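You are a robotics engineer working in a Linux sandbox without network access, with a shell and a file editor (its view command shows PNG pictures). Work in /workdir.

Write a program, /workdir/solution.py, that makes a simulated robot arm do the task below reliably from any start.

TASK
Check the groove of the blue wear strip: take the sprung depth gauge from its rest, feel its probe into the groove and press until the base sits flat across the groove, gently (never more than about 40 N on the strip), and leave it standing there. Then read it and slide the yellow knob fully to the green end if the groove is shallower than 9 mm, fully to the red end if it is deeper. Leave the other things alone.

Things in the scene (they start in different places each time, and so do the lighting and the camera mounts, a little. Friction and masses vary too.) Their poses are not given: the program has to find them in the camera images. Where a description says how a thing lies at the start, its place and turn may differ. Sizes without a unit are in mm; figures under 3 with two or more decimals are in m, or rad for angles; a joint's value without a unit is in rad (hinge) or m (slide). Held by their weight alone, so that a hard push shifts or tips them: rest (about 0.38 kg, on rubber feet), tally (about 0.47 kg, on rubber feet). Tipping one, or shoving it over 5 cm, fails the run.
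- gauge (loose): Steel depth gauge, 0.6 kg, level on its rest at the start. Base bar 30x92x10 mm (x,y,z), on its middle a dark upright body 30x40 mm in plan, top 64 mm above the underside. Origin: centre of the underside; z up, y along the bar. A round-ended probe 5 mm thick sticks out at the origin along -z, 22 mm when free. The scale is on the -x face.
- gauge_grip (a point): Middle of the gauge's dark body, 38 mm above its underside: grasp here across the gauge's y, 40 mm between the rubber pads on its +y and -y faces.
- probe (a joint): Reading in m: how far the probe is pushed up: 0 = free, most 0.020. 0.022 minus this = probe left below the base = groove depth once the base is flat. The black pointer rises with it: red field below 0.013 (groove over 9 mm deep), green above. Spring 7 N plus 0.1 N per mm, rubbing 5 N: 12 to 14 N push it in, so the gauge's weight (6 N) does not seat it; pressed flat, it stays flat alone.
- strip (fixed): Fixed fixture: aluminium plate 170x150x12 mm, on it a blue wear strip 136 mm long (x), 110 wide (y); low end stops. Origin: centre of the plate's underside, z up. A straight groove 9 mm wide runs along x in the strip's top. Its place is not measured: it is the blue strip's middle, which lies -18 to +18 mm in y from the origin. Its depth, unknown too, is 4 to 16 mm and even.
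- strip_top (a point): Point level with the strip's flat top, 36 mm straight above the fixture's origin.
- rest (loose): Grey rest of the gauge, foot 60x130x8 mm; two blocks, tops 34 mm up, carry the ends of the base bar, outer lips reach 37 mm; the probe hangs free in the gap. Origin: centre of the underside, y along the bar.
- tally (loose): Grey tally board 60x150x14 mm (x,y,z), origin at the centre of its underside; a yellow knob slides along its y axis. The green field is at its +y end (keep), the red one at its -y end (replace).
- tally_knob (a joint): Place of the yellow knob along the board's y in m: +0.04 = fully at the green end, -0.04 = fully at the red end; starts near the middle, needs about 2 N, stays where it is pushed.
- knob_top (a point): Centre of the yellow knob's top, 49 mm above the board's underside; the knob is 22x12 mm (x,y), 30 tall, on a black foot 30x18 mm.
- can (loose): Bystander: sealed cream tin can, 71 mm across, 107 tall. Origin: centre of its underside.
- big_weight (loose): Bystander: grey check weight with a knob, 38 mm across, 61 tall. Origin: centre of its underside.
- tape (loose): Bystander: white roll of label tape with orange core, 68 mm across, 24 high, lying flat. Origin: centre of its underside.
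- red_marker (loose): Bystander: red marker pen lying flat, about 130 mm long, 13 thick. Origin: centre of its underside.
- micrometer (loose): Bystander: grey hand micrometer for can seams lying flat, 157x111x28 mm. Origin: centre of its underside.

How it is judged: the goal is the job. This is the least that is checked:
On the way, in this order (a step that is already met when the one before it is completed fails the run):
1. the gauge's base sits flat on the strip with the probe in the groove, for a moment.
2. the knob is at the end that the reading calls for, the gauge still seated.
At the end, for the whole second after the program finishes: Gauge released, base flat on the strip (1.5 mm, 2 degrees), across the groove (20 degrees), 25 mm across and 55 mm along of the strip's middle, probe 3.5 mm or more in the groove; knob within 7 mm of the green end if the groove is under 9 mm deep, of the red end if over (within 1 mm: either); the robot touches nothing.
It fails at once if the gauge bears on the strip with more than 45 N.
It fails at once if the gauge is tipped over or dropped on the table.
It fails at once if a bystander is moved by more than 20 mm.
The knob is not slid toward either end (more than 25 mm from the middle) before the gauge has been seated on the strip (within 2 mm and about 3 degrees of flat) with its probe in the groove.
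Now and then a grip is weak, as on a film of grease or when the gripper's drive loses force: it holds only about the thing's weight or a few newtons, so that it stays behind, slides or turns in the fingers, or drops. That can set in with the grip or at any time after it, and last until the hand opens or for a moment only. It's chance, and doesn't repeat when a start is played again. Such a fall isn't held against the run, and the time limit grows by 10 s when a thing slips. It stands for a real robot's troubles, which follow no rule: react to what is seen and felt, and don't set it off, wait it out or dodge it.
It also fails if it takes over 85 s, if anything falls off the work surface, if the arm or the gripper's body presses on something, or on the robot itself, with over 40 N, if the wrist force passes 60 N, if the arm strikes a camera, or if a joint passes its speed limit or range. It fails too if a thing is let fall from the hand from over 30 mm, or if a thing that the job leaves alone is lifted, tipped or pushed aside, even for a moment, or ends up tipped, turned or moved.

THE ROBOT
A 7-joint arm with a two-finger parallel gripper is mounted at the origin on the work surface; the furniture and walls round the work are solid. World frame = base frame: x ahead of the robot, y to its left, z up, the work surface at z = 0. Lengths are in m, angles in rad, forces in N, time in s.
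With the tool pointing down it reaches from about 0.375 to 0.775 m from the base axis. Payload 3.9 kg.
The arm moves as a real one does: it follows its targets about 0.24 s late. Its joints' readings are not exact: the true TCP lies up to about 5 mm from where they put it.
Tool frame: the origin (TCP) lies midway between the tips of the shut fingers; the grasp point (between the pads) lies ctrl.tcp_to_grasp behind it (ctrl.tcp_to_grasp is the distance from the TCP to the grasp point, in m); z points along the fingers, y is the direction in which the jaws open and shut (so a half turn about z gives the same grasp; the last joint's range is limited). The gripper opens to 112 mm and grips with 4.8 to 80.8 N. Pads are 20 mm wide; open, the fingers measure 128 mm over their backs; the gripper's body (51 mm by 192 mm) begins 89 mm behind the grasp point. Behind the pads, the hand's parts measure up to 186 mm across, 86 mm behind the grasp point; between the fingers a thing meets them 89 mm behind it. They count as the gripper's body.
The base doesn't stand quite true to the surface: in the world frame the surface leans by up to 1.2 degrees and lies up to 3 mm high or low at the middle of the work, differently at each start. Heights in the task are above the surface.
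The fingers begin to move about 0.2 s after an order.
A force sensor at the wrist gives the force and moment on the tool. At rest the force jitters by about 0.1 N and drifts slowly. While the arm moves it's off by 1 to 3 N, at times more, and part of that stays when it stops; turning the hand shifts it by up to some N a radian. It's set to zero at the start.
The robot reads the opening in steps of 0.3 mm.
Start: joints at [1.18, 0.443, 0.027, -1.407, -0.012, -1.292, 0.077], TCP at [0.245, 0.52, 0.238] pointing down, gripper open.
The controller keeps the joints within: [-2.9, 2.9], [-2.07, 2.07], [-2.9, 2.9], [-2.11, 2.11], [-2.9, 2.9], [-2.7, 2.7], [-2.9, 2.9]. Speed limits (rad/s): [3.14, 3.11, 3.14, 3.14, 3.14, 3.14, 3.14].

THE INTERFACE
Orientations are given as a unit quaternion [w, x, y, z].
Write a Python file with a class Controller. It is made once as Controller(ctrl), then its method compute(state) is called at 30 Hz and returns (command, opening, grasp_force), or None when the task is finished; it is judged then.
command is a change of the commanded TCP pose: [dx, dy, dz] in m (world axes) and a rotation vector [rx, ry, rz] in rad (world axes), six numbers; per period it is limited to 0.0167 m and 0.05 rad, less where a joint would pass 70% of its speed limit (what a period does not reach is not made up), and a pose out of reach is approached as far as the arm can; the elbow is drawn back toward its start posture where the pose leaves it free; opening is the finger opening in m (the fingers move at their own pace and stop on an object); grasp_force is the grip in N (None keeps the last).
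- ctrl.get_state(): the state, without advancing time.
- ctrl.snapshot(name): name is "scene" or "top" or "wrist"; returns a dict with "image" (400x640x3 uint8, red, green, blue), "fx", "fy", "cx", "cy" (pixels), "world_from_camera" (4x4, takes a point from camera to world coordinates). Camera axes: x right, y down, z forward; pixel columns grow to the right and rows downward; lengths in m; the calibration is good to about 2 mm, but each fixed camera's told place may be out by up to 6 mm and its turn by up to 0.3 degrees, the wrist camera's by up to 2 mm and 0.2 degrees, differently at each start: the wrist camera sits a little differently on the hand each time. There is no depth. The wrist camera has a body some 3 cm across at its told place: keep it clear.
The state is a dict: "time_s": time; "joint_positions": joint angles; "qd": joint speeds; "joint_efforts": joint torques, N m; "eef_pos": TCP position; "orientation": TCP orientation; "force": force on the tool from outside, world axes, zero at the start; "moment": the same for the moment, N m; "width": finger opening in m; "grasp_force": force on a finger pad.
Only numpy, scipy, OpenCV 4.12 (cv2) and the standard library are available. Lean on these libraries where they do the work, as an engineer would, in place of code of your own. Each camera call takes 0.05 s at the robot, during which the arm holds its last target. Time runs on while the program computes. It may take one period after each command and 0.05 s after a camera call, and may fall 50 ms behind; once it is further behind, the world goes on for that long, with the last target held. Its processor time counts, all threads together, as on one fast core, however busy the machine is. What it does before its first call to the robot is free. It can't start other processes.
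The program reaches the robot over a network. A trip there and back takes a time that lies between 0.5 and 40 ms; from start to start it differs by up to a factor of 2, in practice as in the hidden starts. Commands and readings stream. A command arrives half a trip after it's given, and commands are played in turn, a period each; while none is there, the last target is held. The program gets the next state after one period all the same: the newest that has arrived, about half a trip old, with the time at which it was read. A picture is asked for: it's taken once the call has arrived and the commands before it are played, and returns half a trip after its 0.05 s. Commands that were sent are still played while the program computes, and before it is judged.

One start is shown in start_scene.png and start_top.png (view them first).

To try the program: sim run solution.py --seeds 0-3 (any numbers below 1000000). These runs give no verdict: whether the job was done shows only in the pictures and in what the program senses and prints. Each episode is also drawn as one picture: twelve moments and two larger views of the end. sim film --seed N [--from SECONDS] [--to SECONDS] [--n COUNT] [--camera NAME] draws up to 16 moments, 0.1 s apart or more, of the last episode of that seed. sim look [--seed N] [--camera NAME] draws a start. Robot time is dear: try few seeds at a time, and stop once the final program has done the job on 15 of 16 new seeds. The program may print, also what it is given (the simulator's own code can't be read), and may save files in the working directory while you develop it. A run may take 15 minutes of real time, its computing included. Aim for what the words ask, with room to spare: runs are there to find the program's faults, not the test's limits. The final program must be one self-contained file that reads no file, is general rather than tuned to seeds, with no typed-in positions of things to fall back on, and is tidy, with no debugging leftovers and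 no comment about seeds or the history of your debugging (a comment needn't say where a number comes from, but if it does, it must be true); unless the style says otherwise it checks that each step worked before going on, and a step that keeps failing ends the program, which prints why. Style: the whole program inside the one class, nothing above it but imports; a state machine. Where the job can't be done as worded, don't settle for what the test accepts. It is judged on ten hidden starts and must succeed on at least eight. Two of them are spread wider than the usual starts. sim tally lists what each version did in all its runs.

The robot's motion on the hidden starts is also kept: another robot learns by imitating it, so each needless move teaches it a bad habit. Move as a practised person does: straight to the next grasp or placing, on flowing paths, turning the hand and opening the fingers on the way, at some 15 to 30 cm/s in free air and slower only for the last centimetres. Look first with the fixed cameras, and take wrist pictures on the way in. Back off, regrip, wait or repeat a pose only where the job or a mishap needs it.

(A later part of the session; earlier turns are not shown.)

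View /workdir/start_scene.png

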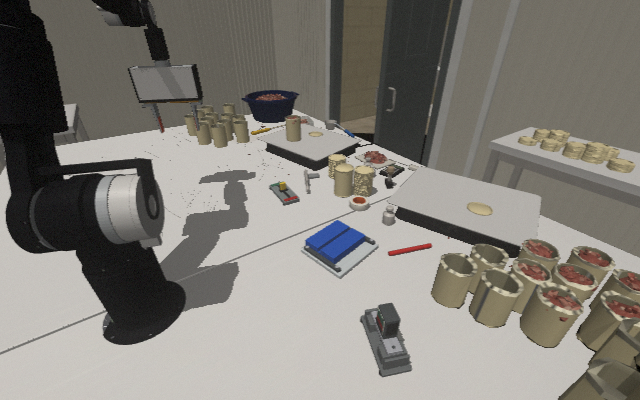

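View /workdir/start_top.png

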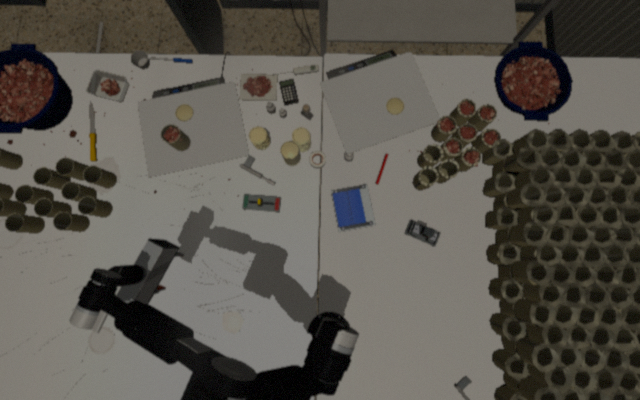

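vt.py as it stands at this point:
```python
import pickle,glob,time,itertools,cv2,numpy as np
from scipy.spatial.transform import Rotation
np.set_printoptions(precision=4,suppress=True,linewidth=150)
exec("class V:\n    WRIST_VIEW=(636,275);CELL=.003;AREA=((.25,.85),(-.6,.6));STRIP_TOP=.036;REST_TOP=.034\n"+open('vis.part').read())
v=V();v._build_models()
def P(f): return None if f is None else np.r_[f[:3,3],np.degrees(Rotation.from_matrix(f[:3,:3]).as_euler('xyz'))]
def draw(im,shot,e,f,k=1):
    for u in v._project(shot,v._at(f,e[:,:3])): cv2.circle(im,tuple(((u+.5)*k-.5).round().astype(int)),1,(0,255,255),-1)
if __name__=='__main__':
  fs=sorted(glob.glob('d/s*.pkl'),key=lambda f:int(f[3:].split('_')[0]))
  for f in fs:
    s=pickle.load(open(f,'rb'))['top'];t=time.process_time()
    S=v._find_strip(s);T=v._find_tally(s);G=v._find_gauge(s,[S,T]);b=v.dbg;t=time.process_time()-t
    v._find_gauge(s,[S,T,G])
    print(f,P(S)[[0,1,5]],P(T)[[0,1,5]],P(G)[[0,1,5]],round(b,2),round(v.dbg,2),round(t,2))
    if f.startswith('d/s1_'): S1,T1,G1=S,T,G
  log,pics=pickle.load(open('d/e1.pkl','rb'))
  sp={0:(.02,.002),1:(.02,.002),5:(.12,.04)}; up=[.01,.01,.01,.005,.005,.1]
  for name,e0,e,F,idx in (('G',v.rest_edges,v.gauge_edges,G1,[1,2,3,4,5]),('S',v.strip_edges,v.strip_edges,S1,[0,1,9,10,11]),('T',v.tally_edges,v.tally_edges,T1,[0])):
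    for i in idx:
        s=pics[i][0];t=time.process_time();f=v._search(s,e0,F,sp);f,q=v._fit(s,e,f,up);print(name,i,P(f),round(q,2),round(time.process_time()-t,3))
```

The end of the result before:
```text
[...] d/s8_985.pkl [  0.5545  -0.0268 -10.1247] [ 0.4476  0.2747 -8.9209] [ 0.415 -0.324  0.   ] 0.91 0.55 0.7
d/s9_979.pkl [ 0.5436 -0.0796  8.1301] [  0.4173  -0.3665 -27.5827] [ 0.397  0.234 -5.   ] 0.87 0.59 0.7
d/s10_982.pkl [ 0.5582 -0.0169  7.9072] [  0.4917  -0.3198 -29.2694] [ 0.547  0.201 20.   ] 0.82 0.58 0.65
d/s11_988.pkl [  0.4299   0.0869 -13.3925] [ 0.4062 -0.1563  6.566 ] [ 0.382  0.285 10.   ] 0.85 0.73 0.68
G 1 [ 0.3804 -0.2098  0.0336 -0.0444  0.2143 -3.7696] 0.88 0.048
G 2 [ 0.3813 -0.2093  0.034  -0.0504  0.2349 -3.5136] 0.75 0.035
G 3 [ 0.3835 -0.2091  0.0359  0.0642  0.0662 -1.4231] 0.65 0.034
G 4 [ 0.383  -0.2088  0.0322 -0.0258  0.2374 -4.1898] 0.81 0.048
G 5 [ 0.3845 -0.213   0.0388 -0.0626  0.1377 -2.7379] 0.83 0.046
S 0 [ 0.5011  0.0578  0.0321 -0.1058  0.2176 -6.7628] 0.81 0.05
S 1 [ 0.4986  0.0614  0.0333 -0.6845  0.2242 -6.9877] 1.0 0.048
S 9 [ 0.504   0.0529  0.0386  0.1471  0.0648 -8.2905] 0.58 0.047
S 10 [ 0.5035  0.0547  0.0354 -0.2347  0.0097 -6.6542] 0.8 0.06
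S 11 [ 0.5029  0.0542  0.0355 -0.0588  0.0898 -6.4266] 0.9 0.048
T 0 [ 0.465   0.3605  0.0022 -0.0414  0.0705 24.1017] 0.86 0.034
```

```bash
cd /workdir; python3 - <<'E'
s=open('vis.part').read()
a=s.index("    def _find_gauge")
s=s[:a]+'''    def _find_gauge(self, shot, taken):
        """Match a drawing of the gauge on its rest against the grey parts of the plan view."""
        view = self._plan_view(shot, 0.025)
        grey = np.minimum(view.mean(2), 1.1)
        cells = self._cell_to_world(np.dstack(np.mgrid[:len(grey), :grey.shape[1]][::-1]))
        allowed = cv2.blur(np.ptp(view, axis=2) / (grey + 0.1), (15, 15)) < 0.17
        allowed &= np.linalg.norm(cells, axis=2) < self.REACH[1]
        for frame in taken:
            allowed &= np.linalg.norm(cells - frame[:2, 3], axis=2) > 0.07
        dark_body = cv2.erode(cv2.blur(self._plan_view(shot, 0.085).mean(2), (7, 7)), np.ones((3, 3)))
        allowed &= dark_body < 0.65
        x, y = 1000 * self.CELL * np.mgrid[-30:31, -30:31][::-1]
        best, gauge = 0.6, None
        for yaw in np.radians(np.arange(-60, 61, 6)):
            u = np.abs(x * np.cos(yaw) + y * np.sin(yaw))
            v = np.abs(y * np.cos(yaw) - x * np.sin(yaw))
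            window = np.float32((u < 45) & (v < 80))
            window /= window.sum()
            drawing = np.select([(u < 17) & (v < 22), (u < 15) & (v < 46), (u < 30) & (v < 65)],
                                [0.35, 0.75, 0.5], 1.0)
            drawing = cv2.GaussianBlur(drawing, (0, 0), 1)
            drawing -= (window * drawing).sum()
            drawing /= np.sqrt((window * drawing ** 2).sum())
            variance = cv2.filter2D(grey ** 2, -1, window) - cv2.filter2D(grey, -1, window) ** 2
            match = cv2.filter2D(grey, -1, np.float32(window * drawing)) / np.sqrt(variance + 1e-3)
            _, score, _, cell = cv2.minMaxLoc(match, allowed.astype(np.uint8))
            if score > best:
                best, gauge = score, self._frame((*self._cell_to_world(cell), self.REST_TOP), yaw)
        self.dbg = best
        return gauge
'''
open('vis.part','w').write(s)
s=open('vt.py').read()
s=s.replace("STRIP_TOP=","REACH=(.375,.775);STRIP_TOP=").replace("v=V();","cv2.setNumThreads(1);v=V();").replace("v._find_gauge(s,[S,T,G])","G2=v._find_gauge(s,[S,T,G])").replace("round(t,2))","round(t,2),P(G2))")
s=s.replace("round(time.process_time()-t,3))","round(time.process_time()-t,3))\n        im=cv2.resize(s['image'][:,:,::-1],None,fx=3,fy=3);draw(im,s,e,f,3);c=v._project(s,f[:3,3])*3;O.append(cv2.getRectSubPix(im,(480,480),tuple(c)))")
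s=s.replace("  sp={","  O=[];sp={")+"  O.append(O[0]*0);cv2.imwrite('pics/a.png',np.vstack([np.hstack(O[i:i+4]) for i in (0,4,8)]))\n"
open('vt.py','w').write(s)
E
OPENBLAS_NUM_THREADS=1 python3 vt.py
```

View /workdir/pics/a.png

```text
d/s0_917.pkl [  0.5642  -0.0053 -12.0948] [  0.4052   0.1946 -39.0165] [  0.49   -0.303 -12.   ] 0.91 0.75 0.46 [0.67  0.159 0.034 0.    0.    0.   ]
d/s1_913.pkl [ 0.5004  0.0682 -6.3402] [ 0.4666  0.3708 23.9691] [ 0.382 -0.198 -6.   ] 0.93 0.6 0.49 None
d/s2_918.pkl [0.5163 0.018  8.7462] [  0.5039   0.2164 -18.7769] [ 0.484 -0.204 18.   ] 0.87 0.68 0.49 [ 0.301  0.492  0.034  0.     0.    60.   ]
d/s3_914.pkl [  0.5499   0.0386 -14.0362] [  0.4727   0.276  -32.1868] [  0.388  -0.189 -12.   ] 0.93 0.7 0.47 [ 0.283  0.429  0.034  0.     0.    60.   ]
d/s4_946.pkl [  0.5529   0.0186 -12.0948] [ 0.385   0.2026 17.5395] [  0.406  -0.279 -24.   ] 0.91 0.6 0.48 None
d/s5_949.pkl [ 0.5125  0.1215 -6.3402] [  0.4225  -0.3056 -37.4449] [ 0.382  0.339 -6.   ] 0.84 0.62 0.46 [ 0.307  0.582  0.034  0.     0.    54.   ]
d/s6_952.pkl [ 0.5399 -0.1373 -3.1798] [ 0.3843 -0.336  19.5586] [0.598 0.333 6.   ] 0.77 0.63 0.47 [ 0.616 -0.39   0.034  0.     0.    24.   ]
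d/s7_955.pkl [ 0.5476  0.0436 -7.696 ] [  0.4127   0.3223 -23.5128] [ 0.517 -0.216  0.   ] 0.93 0.6 0.45 None
d/s8_985.pkl [  0.5545  -0.0268 -10.1247] [ 0.4476  0.2747 -8.9209] [ 0.415 -0.324  0.   ] 0.9 0.65 0.43 [ 0.304  0.579  0.034  0.     0.    60.   ]
d/s9_979.pkl [ 0.5436 -0.0796  8.1301] [  0.4173  -0.3665 -27.5827] [0.397 0.234 0.   ] 0.87 0.6 0.49 [0.31  0.597 0.034 0.    0.    0.   ]
d/s10_982.pkl [ 0.5582 -0.0169  7.9072] [  0.4917  -0.3198 -29.2694] [ 0.547  0.201 24.   ] 0.82 0.6 0.5 None
d/s11_988.pkl [  0.4299   0.0869 -13.3925] [ 0.4062 -0.1563  6.566 ] [0.382 0.285 6.   ] 0.83 0.71 0.5 [  0.691   0.069   0.034   0.      0.    -36.   ]
G 1 [ 0.3804 -0.2097  0.0338 -0.0472  0.2166 -3.7955] 0.88 0.017
G 2 [ 0.3812 -0.2094  0.0336 -0.0556  0.2326 -3.528 ] 0.73 0.016
G 3 [ 0.3836 -0.2091  0.0359  0.0668  0.0584 -1.332 ] 0.67 0.016
G 4 [ 0.3829 -0.2088  0.0321 -0.0321  0.2379 -4.1424] 0.82 0.016
G 5 [ 0.3845 -0.213   0.0388 -0.0652  0.1311 -2.7158] 0.83 0.015
S 0 [ 0.5011  0.0578  0.0321 -0.1058  0.2176 -6.7628] 0.81 0.015
S 1 [ 0.4986  0.0614  0.0333 -0.6845  0.2242 -6.9877] 1.0 0.014
S 9 [ 0.504   0.0529  0.0386  0.1471  0.0648 -8.2905] 0.58 0.012
S 10 [ 0.5035  0.0547  0.0354 -0.2347  0.0097 -6.6542] 0.8 0.013
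S 11 [ 0.5029  0.0542  0.0355 -0.0588  0.0898 -6.4266] 0.9 0.015
T 0 [ 0.465   0.3605  0.0022 -0.0414  0.0705 24.1017] 0.86 0.011
```

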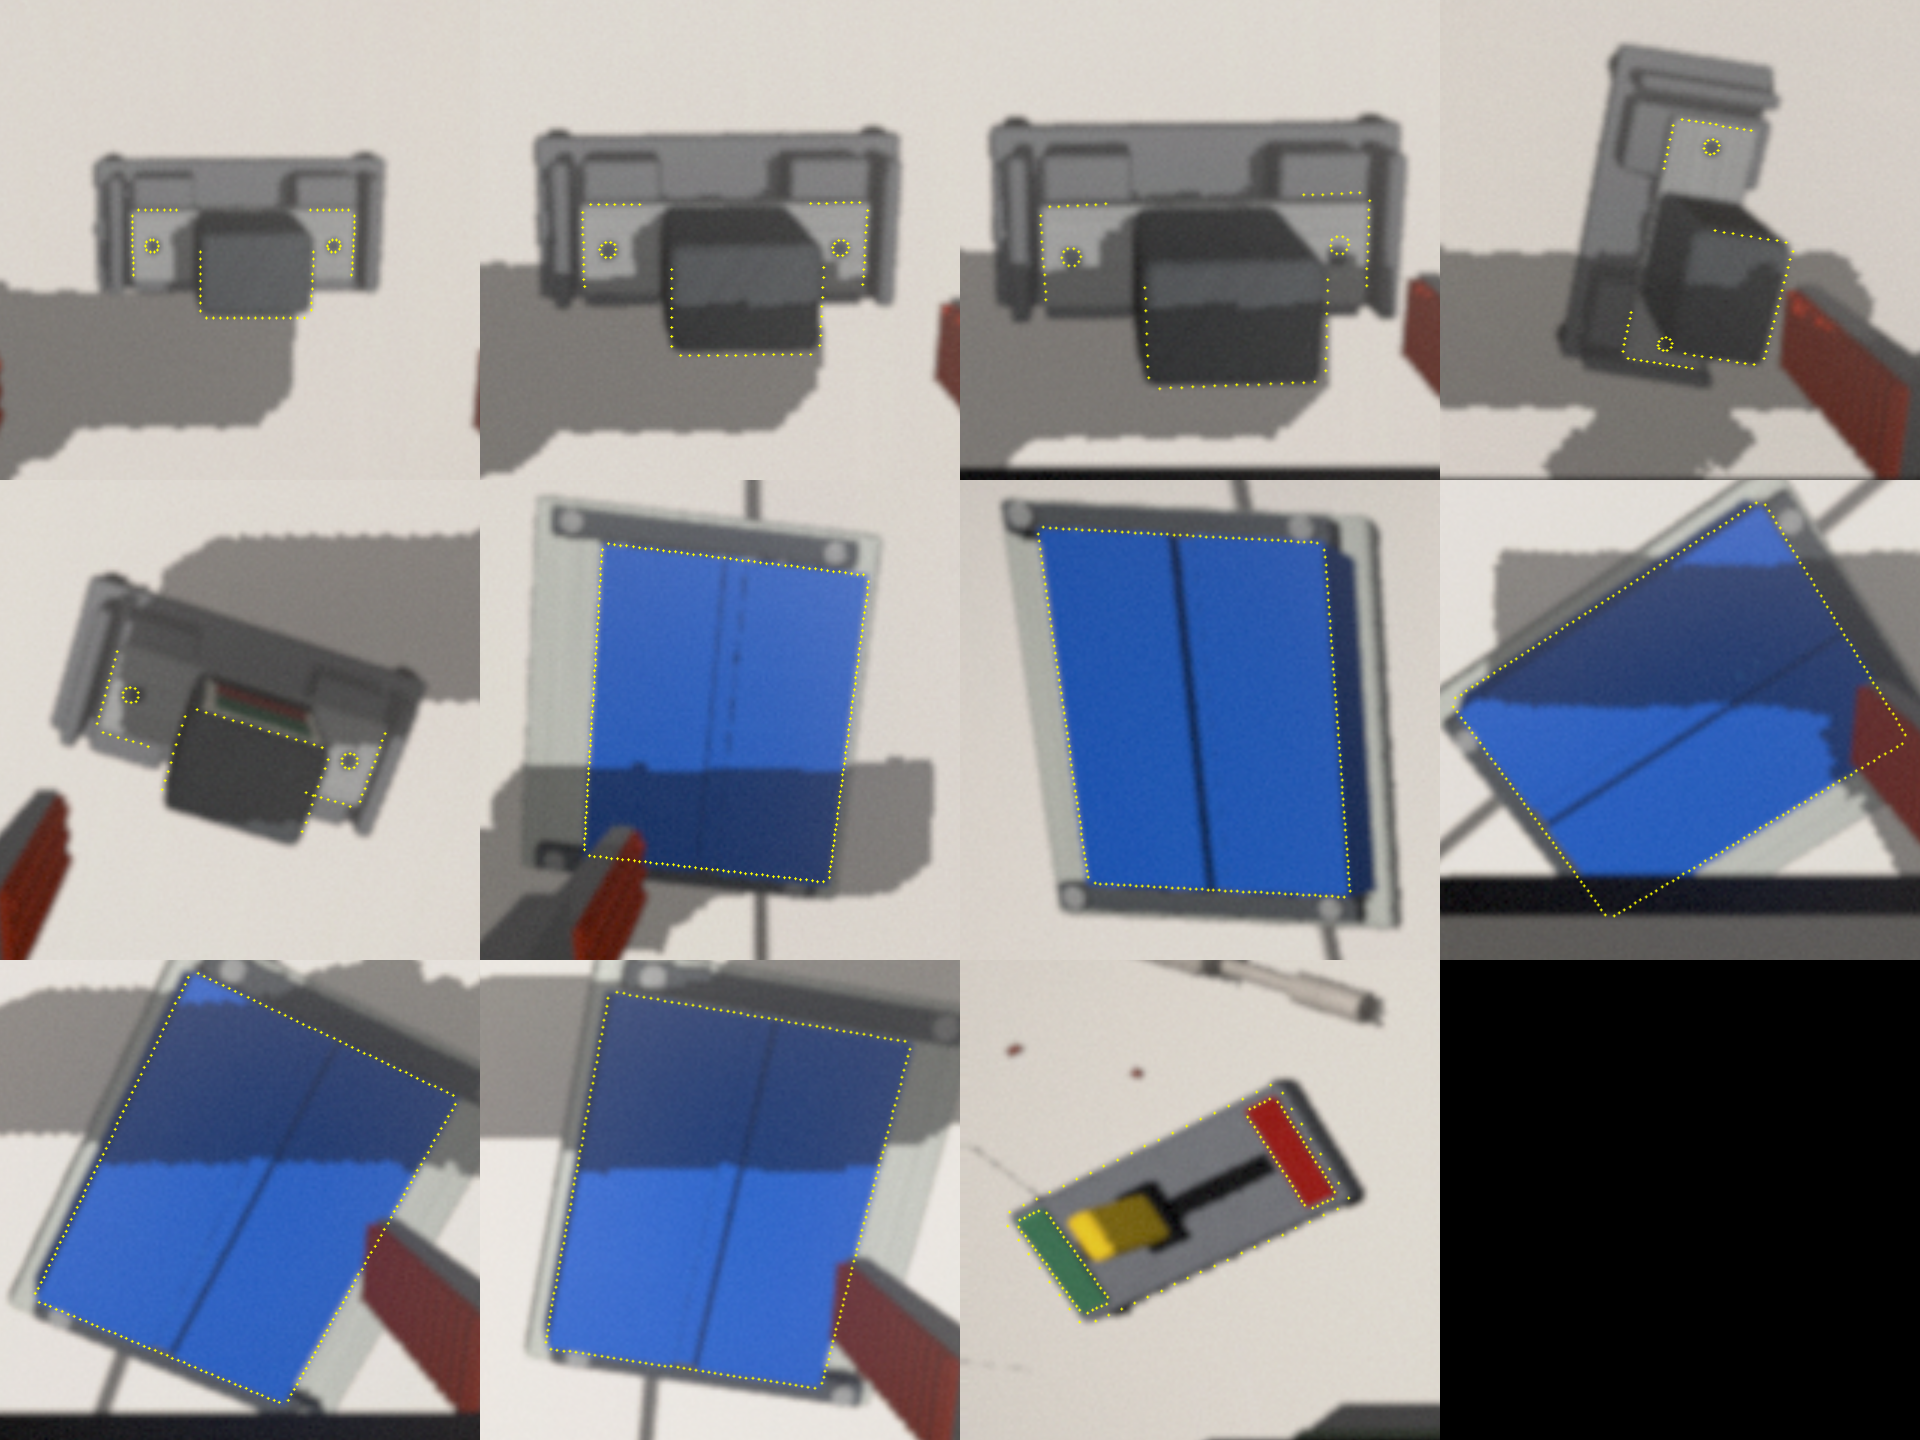

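```bash
cd /workdir; python3 - <<'E'
s=open('vis.part').read()
a=s.index("    def _find_gauge")
s=s[:a]+'''    def _find_gauge(self, top, scene, taken):
        """Match a drawing of the gauge on its rest; its dark body should show in both fixed cameras."""
        view = self._plan_view(top, 0.025)
        grey = np.minimum(view.mean(2), 1.1)
        cells = self._cell_to_world(np.dstack(np.mgrid[:len(grey), :grey.shape[1]][::-1]))
        allowed = cv2.blur(np.ptp(view, axis=2) / (grey + 0.1), (11, 11)) < 0.2
        allowed &= np.linalg.norm(cells, axis=2) < self.REACH[1]
        for frame in taken:
            allowed &= np.linalg.norm(cells - frame[:2, 3], axis=2) > 0.07
        body = sum(cv2.erode(cv2.blur(self._plan_view(shot, 0.08).mean(2), (5, 5)), np.ones((5, 5)))
                   for shot in (top, scene))
        x, y = 1000 * self.CELL * np.mgrid[-22:23, -22:23][::-1]
        window = np.float32((np.abs(x) < 60) & (np.abs(y) < 84))
        window /= window.sum()
        contrast = np.sqrt(cv2.filter2D(grey ** 2, -1, window) - cv2.filter2D(grey, -1, window) ** 2 + 1e-3)
        best, gauge = 0.3, None
        for yaw in np.radians(np.arange(-60, 61, 6)):
            u = np.abs(x * np.cos(yaw) + y * np.sin(yaw))
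            v = np.abs(y * np.cos(yaw) - x * np.sin(yaw))
            drawing = np.select([(u < 17) & (v < 22), (u < 15) & (v < 46), (u < 30) & (v < 65)],
                                [0.35, 0.75, 0.5], 1.0)
            drawing = cv2.GaussianBlur(drawing, (0, 0), 0.8)
            drawing -= (window * drawing).sum()
            drawing /= np.sqrt((window * drawing ** 2).sum())
            match = cv2.filter2D(grey, -1, np.float32(window * drawing)) / contrast - 0.3 * body
            _, score, _, cell = cv2.minMaxLoc(match, allowed.astype(np.uint8))
            if score > best:
                best, gauge = score, self._frame((*self._cell_to_world(cell), self.REST_TOP), yaw)
        self.dbg = best
        return gauge
'''
open('vis.part','w').write(s)
s=open('vt.py').read()
s=s.replace("CELL=.003","CELL=.004").replace("_find_gauge(s,","_find_gauge(s,pickle.load(open(f,'rb'))['scene'],")
s=s.replace("f,q=v._fit(s,e,f,up)","f=v._search(s,e0,f,{0:(.003,.001),1:(.003,.001),2:(.009,.003),5:(.04,.02)});f,q=v._fit(s,e,f,up)")
open('vt.py','w').write(s)
E
OPENBLAS_NUM_THREADS=1 python3 vt.py
```

```text
d/s0_917.pkl [  0.5645  -0.0055 -12.0948] [  0.4052   0.1946 -39.1505] [  0.49   -0.304 -12.   ] 0.76 0.49 0.14 [0.666 0.16  0.034 0.    0.    6.   ]
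d/s1_913.pkl [ 0.5004  0.068  -6.8428] [ 0.4661  0.3705 24.71  ] [ 0.382 -0.2   -6.   ] 0.78 0.36 0.13 [  0.602   0.388   0.034   0.      0.    -54.   ]
d/s2_918.pkl [0.5161 0.0174 9.4623] [  0.5036   0.2166 -18.7555] [ 0.486 -0.204 18.   ] 0.72 0.42 0.14 [ 0.302  0.492  0.034  0.     0.    60.   ]
d/s3_914.pkl [  0.5502   0.0389 -14.0362] [  0.4726   0.2762 -31.6698] [  0.386  -0.188 -12.   ] 0.74 0.37 0.15 [ 0.286  0.428  0.034  0.     0.    60.   ]
d/s4_946.pkl [  0.5533   0.0188 -12.5288] [ 0.3852  0.2025 17.5764] [  0.406  -0.28  -24.   ] 0.74 0.34 0.14 [  0.63    0.4     0.034   0.      0.    -60.   ]
d/s5_949.pkl [ 0.5128  0.1215 -6.3402] [  0.4228  -0.3056 -37.4006] [ 0.382  0.34  -6.   ] 0.75 0.32 0.14 [  0.65    0.344   0.034   0.      0.    -60.   ]
d/s6_952.pkl [ 0.5397 -0.1374 -3.0128] [ 0.384  -0.336  19.6273] [0.598 0.332 0.   ] 0.64 0.4 0.14 [ 0.622 -0.38   0.034  0.     0.    48.   ]
d/s7_955.pkl [ 0.5476  0.0437 -7.5946] [  0.4127   0.3221 -23.4859] [ 0.514 -0.216  0.   ] 0.74 0.36 0.15 [  0.634   0.184   0.034   0.      0.    -42.   ]
d/s8_985.pkl [  0.5545  -0.0269 -10.008 ] [ 0.4474  0.275  -9.1753] [ 0.414 -0.324  0.   ] 0.69 0.36 0.15 [ 0.622 -0.372  0.034  0.     0.    54.   ]
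d/s9_979.pkl [ 0.5437 -0.0798  8.1301] [  0.4172  -0.3662 -27.4958] [0.398 0.232 0.   ] 0.68 0.33 0.14 [ 0.298  0.448  0.034  0.     0.    60.   ]
d/s10_982.pkl [ 0.5582 -0.0171  8.1301] [  0.4918  -0.3201 -29.4972] [ 0.546  0.2   24.   ] 0.74 0.42 0.14 [  0.61    0.4     0.034   0.      0.    -42.   ]
d/s11_988.pkl [  0.4301   0.0865 -14.0362] [ 0.4058 -0.1566  6.4053] [0.382 0.284 6.   ] 0.71 0.48 0.14 [  0.642   0.364   0.034   0.      0.    -42.   ]
G 1 [ 0.3804 -0.2097  0.0338 -0.0411  0.2168 -3.7808] 0.88 0.027
G 2 [ 0.3665 -0.2051  0.0477  0.0252 -0.0505 -5.5862] 0.31 0.021
G 3 [ 0.3823 -0.2088  0.0369  0.0582  0.0087 -3.4386] 0.64 0.022
G 4 [ 0.3831 -0.2089  0.0324 -0.0341  0.2363 -4.2075] 0.8 0.019
G 5 [ 0.3844 -0.2131  0.039  -0.072   0.1337 -2.725 ] 0.81 0.014
S 0 [ 0.5011  0.0578  0.0321 -0.104   0.2161 -6.7591] 0.81 0.017
S 1 [ 0.4987  0.0614  0.0332 -0.6763  0.2149 -6.9865] 1.0 0.016
S 9 [ 0.5039  0.0528  0.0387  0.1904  0.0784 -8.2159] 0.59 0.018
S 10 [ 0.5034  0.0547  0.0354 -0.2458  0.0118 -6.656 ] 0.8 0.017
S 11 [ 0.5029  0.0542  0.0355 -0.0505  0.0959 -6.4198] 0.9 0.021
T 0 [ 0.4649  0.3607  0.002  -0.0186  0.0668 24.1132] 0.87 0.016
```

```bash
cd /workdir; python3 - <<'E'
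s=open('vis.part').read()
a=s.index("    def _search");b=s.index("    def _fit")
s=s[:a]+'''    def _search(self, shot, edges, frame, spans, count=1):
        """The best distinct poses on a grid; `spans` maps a twist axis to its (half range, step)."""
        reach = 45
        contrast, jacobian = self._edge_profiles(shot, edges, frame, reach)
        if contrast is None:
            return [frame]
        votes = np.tanh(contrast / 8).astype(np.float32)
        votes = cv2.blur(votes, (3, 1)) + cv2.dilate(votes, np.ones((1, 7)))
        axes = [np.arange(-half, half + 1e-9, step) for half, step in spans.values()]
        twists = np.zeros((np.prod([len(a) for a in axes]), 6), np.float32)
        twists[:, list(spans)] = np.stack(np.meshgrid(*axes), -1).reshape(len(twists), -1)
        bins = np.clip(2 * (twists @ jacobian.T.astype(np.float32) + reach) + 0.5, 0, 4 * reach).astype(np.int32)
        scores = votes.ravel()[bins + np.arange(len(votes), dtype=np.int32) * votes.shape[1]].sum(1)
        poses = []
        for _ in range(count):
            best = twists[scores.argmax()]
            poses.append(self._nudged(frame, best))
            scores[np.linalg.norm(twists[:, :2] - best[:2], axis=1) < 0.005] = -np.inf
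        return poses

    def _sight(self, shot, edges, guess, doubt):
        """Find an upright thing within `doubt` of a guess. Returns the pose and the share of edges that agree."""
        wide = {0: (doubt, 0.002), 1: (doubt, 0.002), 5: (0.12, 0.04)}
        close = {0: (0.003, 0.001), 1: (0.002, 0.001), 2: (0.009, 0.003), 5: (0.04, 0.02)}
        fits = []
        for start in self._search(shot, edges, guess, wide, 3):
            fits.append(self._fit(shot, edges, self._search(shot, edges, start, close)[0], self.UPRIGHT))
            if fits[-1][1] > 0.6:
                break
        return max(fits, key=lambda fit: fit[1])

'''+s[b:]
s=s.replace("self.rest_edges = np.vstack([self.gauge_edges, self._box(30, 65, -26, dark)[::2]])","self.rest_edges = np.vstack([self.gauge_edges, self._outline([(30, -50), (30, 50)], -26, dark)[::2]])")
s=s.replace("        self.dbg = best\n","")
open('vis.part','w').write(s)
E
cat > head.part <<'E'
import itertools

import cv2
import numpy as np
from scipy.interpolate import BSpline
from scipy.spatial.transform import Rotation


class Controller:
    PERIOD = 1 / 30
    REACH = (0.375, 0.775)
    WRIST_VIEW = (636, 275)
    CELL = 0.004
    AREA = ((0.25, 0.85), (-0.6, 0.6))
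    STRIP_TOP = 0.036
    REST_TOP = 0.034
    GRIP_HEIGHT = 0.038
    PROBE = 0.022
    UPRIGHT = (0.01, 0.01, 0.01, 0.005, 0.005, 0.1)
    IN_HAND = (0.005, 0.003, 0.005, 0.002, 0.03, 0.005)
    FLIP = Rotation.from_euler("x", np.pi)

    def __init__(self, ctrl):
        cv2.setNumThreads(1)
        self._build_models()
        self.ctrl = ctrl
        self.state = ctrl.get_state()
        self.sent = self._hand_pose()
        self.target = self.sent.copy()
        self.speed = 0.0
        self.opening, self.grip = self.state["width"], 60.0
        self.phase = "locate"
        self.steps = self._locate()

    def compute(self, state):
        self.state = state
        while self.phase is not None:
            try:
                next(self.steps)
                return self._command(), self.opening, self.grip
            except StopIteration as result:
                self.phase = result.value
                self.steps = self.phase and getattr(self, "_" + self.phase)()
        return None

    def _locate(self):
        top, scene, wrist = (self.ctrl.snapshot(name) for name in ("top", "scene", "wrist"))
        self.camera_from_hand = np.linalg.inv(wrist["world_from_camera"]) @ self._hand_frame()
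        self.strip, self.tally = self._find_strip(top), self._find_tally(top)
        self.gauge = self._find_gauge(top, scene, [self.strip, self.tally])
        yield
        return "reach"

    def _grasp_pose(self):
        return np.r_[self._at(self.gauge, (0, 0, self.GRIP_HEIGHT - self.ctrl.tcp_to_grasp)), 0, 0, self._yaw(self.gauge)]

    def _reach(self):
        goal = self._grasp_pose()
        self.opening = 0.072
        above = goal[:3] + (0, 0, 0.16)
        self._plan([self._round_base(self.target[:3], above), above, goal[:3] + (0, 0, 0.09)], goal, slow=0.05)
        for gap, doubt in ((0.15, 0.02), (0.085, 0.004)):
            while self._gap(goal) > gap:
                yield self._advance()
            frame, q = self._sight(self.ctrl.snapshot("wrist"), self.rest_edges, self.gauge, doubt)
            self.note("gauge", frame, q)
            if q > 0.5:
                self.gauge = frame
                self.goal = goal = self._grasp_pose()
            yield self._advance()
        while self._gap(goal) > 0.005:
            yield self._advance()
        return "close"

    def _see_held(self, shot):
        hand = shot["world_from_camera"] @ self.camera_from_hand
        start = self._search(shot, self.gauge_edges, hand @ self.held, {0: (0.004, 0.001), 1: (0.003, 0.001), 2: (0.004, 0.002)})[0]
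        frame, q = self._fit(shot, self.gauge_edges, start, self.IN_HAND)
        self.note("held", np.linalg.inv(hand) @ frame, q)
        return np.linalg.inv(hand) @ frame, q

    def _close(self):
        self.opening = 0.0
        for _ in range(60):
            yield self._advance()
            if self.state["grasp_force"] > 0.7 * self.grip:
                break
        self.held = self._frame((0, 0, self.ctrl.tcp_to_grasp - self.GRIP_HEIGHT))
        self.held, q = self._see_held(self.ctrl.snapshot("wrist"))
        return "carry"

    def _seat_pose(self, height):
        return np.r_[self._at(self.strip, np.array([0, 0, height]) - self.held[:3, 3]), 0, 0, self._yaw(self.strip)]

    def _carry(self):
        hover = self.PROBE + 0.006
        goal = self._seat_pose(hover)
        here = self.target[:3]
        self._plan([here + (0, 0, 0.04), here + (0, 0, 0.075), goal[:3] + (0, 0, 0.05), goal[:3] + (0, 0, 0.02)], goal, slow=0.04, end=0.025)
        for gap, doubt in ((0.11, 0.02), (0.035, 0.004)):
            while self._gap(goal) > gap:
                yield self._advance()
            shot = self.ctrl.snapshot("wrist")
            self._see_held(shot)
            frame, q = self._sight(shot, self.strip_edges, self.strip, doubt)
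            self.note("strip", frame, q)
            if q > 0.3:
                self.strip = frame
                self.goal = goal = self._seat_pose(hover)
            yield self._advance()
        while self._gap(goal) > 0.003:
            yield self._advance()
        return "press"

    def _press(self):
        shot = self.ctrl.snapshot("wrist")
        self._see_held(shot)
        self.note("strip", *self._sight(shot, self.strip_edges, self.strip, 0.004))
        zero = self.state["force"][2]
        flat = self._seat_pose(0)[2]
        self.note("flat", flat)
        while self.state["force"][2] - zero < 19 and self.target[2] > flat - 0.01:
            self.target[2] -= (0.02 if self.target[2] > flat + 0.004 else 0.004) * self.PERIOD
            yield
        for _ in range(20):
            yield
        shot = self.ctrl.snapshot("wrist")
        self._see_held(shot)
        self.note("strip", *self._sight(shot, self.strip_edges, self.strip, 0.004))
        self.opening = 0.062
        for _ in range(20):
            yield
        self.speed = 0
        goal = self.target + (0, 0, 0.07, 0, 0, 0)
        self._plan([], goal)
        while self._gap(goal) > 0.003:
            yield self._advance()
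        self.ctrl.snapshot("wrist")
        self.ctrl.snapshot("scene")

    # ------------------------------------------------------------------ motion

    def _hand_pose(self):
        """Measured [x, y, z, roll, pitch, yaw] of the hand: the tool frame turned over so that z points up."""
        turn = Rotation.from_quat(self.state["orientation"], scalar_first=True) * self.FLIP
        return np.r_[self.state["eef_pos"], turn.as_euler("xyz")]

    def _hand_frame(self):
        pose = self._hand_pose()
        frame = self._frame(pose[:3])
        frame[:3, :3] = Rotation.from_euler("xyz", pose[3:]).as_matrix()
        return frame

    def _gap(self, pose):
        return np.linalg.norm(pose[:3] - self.state["eef_pos"])

    def _command(self):
        """The step from the pose last sent toward the target, kept inside the limits of one period."""
        step = self.target - self.sent
        step /= max(1, np.linalg.norm(step[:3]) / 0.015, np.linalg.norm(step[3:]) / 0.045)
        turn = Rotation.from_euler("xyz", self.sent[3:] + step[3:]) * Rotation.from_euler("xyz", self.sent[3:]).inv()
        self.sent = self.sent + step
        return np.r_[step[:3], turn.as_rotvec()]

    def _round_base(self, a, b):
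        """Midway between two points, moved outward if that is too close to the robot's base."""
        middle = (a + b) / 2
        middle[:2] *= max(1, (self.REACH[0] + 0.1) / np.linalg.norm(middle[:2]))
        return middle

    def _plan(self, corners, goal, slow=0.3, end=0.0, cruise=0.3):
        """Lay a spline from the target past the corners to the goal, at most `slow` on its last centimetre."""
        points = np.array([self.target[:3], *corners, goal[:3]])
        degree = min(2, len(points) - 1)
        knots = np.r_[[0] * degree, np.linspace(0, 1, len(points) - degree + 1), [1] * degree]
        line = BSpline(knots, points, degree)(np.linspace(0, 1, 160))
        chords = np.diff(line, axis=0)
        lengths = np.linalg.norm(chords, axis=1) + 1e-9
        level = np.r_[0, np.cumsum(np.linalg.norm(chords[:, :2], axis=1) + 0.05 * lengths)]
        share = np.sin(np.pi / 2 * level / level[-1]) ** 2
        angles = self.target[3:] + share[:, None] * (goal[3:] - self.target[3:])
        self.path, self.marks = np.c_[line, angles], np.r_[0, np.cumsum(lengths)]
        bend = np.linalg.norm(np.gradient(chords / lengths[:, None], axis=0), axis=1) / lengths
        twist = np.linalg.norm(np.diff(angles, axis=0), axis=1) / lengths
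        limit = np.r_[np.minimum(np.sqrt(1.0 / (bend + 1e-6)), 1.25 / (twist + 1e-6)).clip(0.02, cruise), end]
        limit = np.where(self.marks > self.marks[-1] - 0.01, np.minimum(limit, slow), limit)
        braking = limit ** 2 + 2 * 0.6 * self.marks
        self.limits = np.sqrt(np.maximum(np.minimum.accumulate(braking[::-1])[::-1] - 2 * 0.6 * self.marks, 0))
        self.travelled, self.shift, self.goal = 0.0, np.zeros(6), goal.copy()

    def _advance(self, short_by=0.0):
        """Move the target one period along the path, blending in changes of the goal."""
        left = max(self.marks[-1] - short_by - self.travelled, 0)
        limit = max(np.interp(self.travelled, self.marks, self.limits), 0.01)
        if short_by:
            limit = min(limit, np.sqrt(2 * 0.6 * left))
        self.speed = min(self.speed + 0.8 * self.PERIOD, limit, left / self.PERIOD)
        self.travelled += self.speed * self.PERIOD
        self.shift += 0.25 * (self.goal - self.path[-1] - self.shift)
        self.target = np.array([np.interp(self.travelled, self.marks, axis) for axis in self.path.T]) + self.shift

E
cat > hook.part <<'E'

_Base = Controller
import pickle, os, time
np.set_printoptions(precision=4, suppress=True, linewidth=170)
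class _Spy:
    def __init__(s, c, o): s.c, s.o, s.tcp_to_grasp = c, o, c.tcp_to_grasp
    def get_state(s): return s.c.get_state()
    def snapshot(s, n):
        r = s.c.snapshot(n); s.o.shots.append((n, getattr(s.o, 'phase', ''), s.o.state['time_s'], r)); return r
class Controller(_Base):
    def __init__(s, ctrl):
        s.shots, s.log, s.notes = [], [], []
        _Base.__init__(s, _Spy(ctrl, s))
        s.fn = None
    def note(s, name, *a):
        s.notes.append((name, s.phase, s.state['time_s'], len(s.shots) - 1, a))
        f = lambda x: np.r_[x[:3, 3] * 1000, np.degrees(Rotation.from_matrix(x[:3, :3]).as_euler('xyz'))].round(1) if getattr(x, 'shape', 0) == (4, 4) else np.round(x, 4)
        print('%.2f' % s.state['time_s'], s.phase, name, *[f(x) for x in a])
    def dump(s):
        if s.fn is None:
            s.fn = '/workdir/d/r_%d.pkl' % (abs(s.shots[0][3]['world_from_camera'][0, 3]) * 1e6 % 100000); print(s.fn)
        pickle.dump((s.log, s.shots, s.notes), open(s.fn, 'wb'))
    def compute(s, st):
        p = s.phase
        r = _Base.compute(s, st)
        s.log.append((st, s.sent.copy(), s.phase, s.opening))
        if p != s.phase: print('%.2f' % st['time_s'], '->', s.phase)
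        if r is None or np.linalg.norm(st['force']) > 36: s.dump()
        return r
E
cat head.part vis.part hook.part > dev.py; sim run dev.py --seeds 1-2
```

```text
seed 1: stopped at 10.32 s: the force at the wrist passed 60 N (10.32 s)
  peaks (forces smoothed over 0.04 s; joint_speed as a share of its limit): {'wrist_N': 60.35, 'joint_speed': 0.24}
  printed:
    0.26 -> reach
    3.16 reach gauge [ 382.6 -209.6   36.7   -0.2   -0.1   -3.9] 0.6697
    3.63 reach gauge [ 384.1 -208.7   37.9   -0.4   -0.2   -3.6] 0.7064
    4.25 -> close
    4.78 close held [ -1.9   1.4 -27.6   0.   -0.    0. ] 0.7429
    4.78 -> carry
    6.43 carry held [ -1.1   1.  -24.6   0.   -0.2  -0. ] 0.5143
    6.43 carry strip [502.2  59.5  30.9  -0.    0.1  -6.6] 0.7083
    6.97 carry held [  1.   -0.1 -17.7  -0.   -0.1  -0.1] 0.4412
    6.97 carry strip [502.7  58.   32.6  -0.    0.2  -6.6] 0.5833
    7.53 press held [  0.6   0.1 -19.7   0.   -0.5  -0. ] 0.4559
    7.53 press strip [502.9  58.3  33.2  -0.    0.2  -6.6] 0.8264
    7.53 press flat 0.0601
    7.53 -> press
    /workdir/d/r_33525.pkl
    10.07 press held [ -3.1   1.1 -30.9   0.    0.2   0. ] 0.5139
    10.07 press strip [503.3  58.4  33.7  -0.    0.3  -6.5] 0.9237
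seed 2: ran (13.75 s)
  peaks (forces smoothed over 0.04 s; joint_speed as a share of its limit): {'wrist_N': 27.99, 'joint_speed': 0.21}
  printed:
    0.24 -> reach
    3.54 reach gauge [ 482.1 -308.8   25.1    0.     0.3  -14.9] 0.8899
    4.02 reach gauge [ 483.  -307.3   26.1   -0.     0.6  -15. ] 0.9817
    4.62 -> close
    5.16 close held [  2.3   0.7 -20.2   0.    0.3   0.1] 0.6944
    5.16 -> carry
    6.84 carry held [  2.1  -0.4 -19.9   0.   -0.    0. ] 0.5429
    6.84 carry strip [556.   -9.1  33.3  -0.2   0.3 -10.9] 0.8021
    7.39 carry held [  3.1  -0.9 -17.    0.    0.    0.2] 0.5714
    7.39 carry strip [556.8 -10.1  31.3  -0.2   0.2 -11.7] 0.6979
    7.97 press held [  1.2  -0.  -23.1   0.    0.5   0.2] 0.5833
    7.97 press strip [556.9 -10.1  32.2  -0.2   0.2 -11.3] 0.8138
    7.97 press flat 0.0515
    7.97 -> press
    10.65 press held [  1.2  -0.1 -23.2   0.    0.7   0.2] 0.7222
    10.65 press strip [557.1  -9.8  32.3  -0.2   0.1 -11.3] 0.9237
    12.29 -> None
    /workdir/d/r_91238.pkl
seed 1 drawn, picture: /workdir/pics/film_16_1.png
seed 2 drawn, picture: /workdir/pics/film_16_2.png
2 run
```

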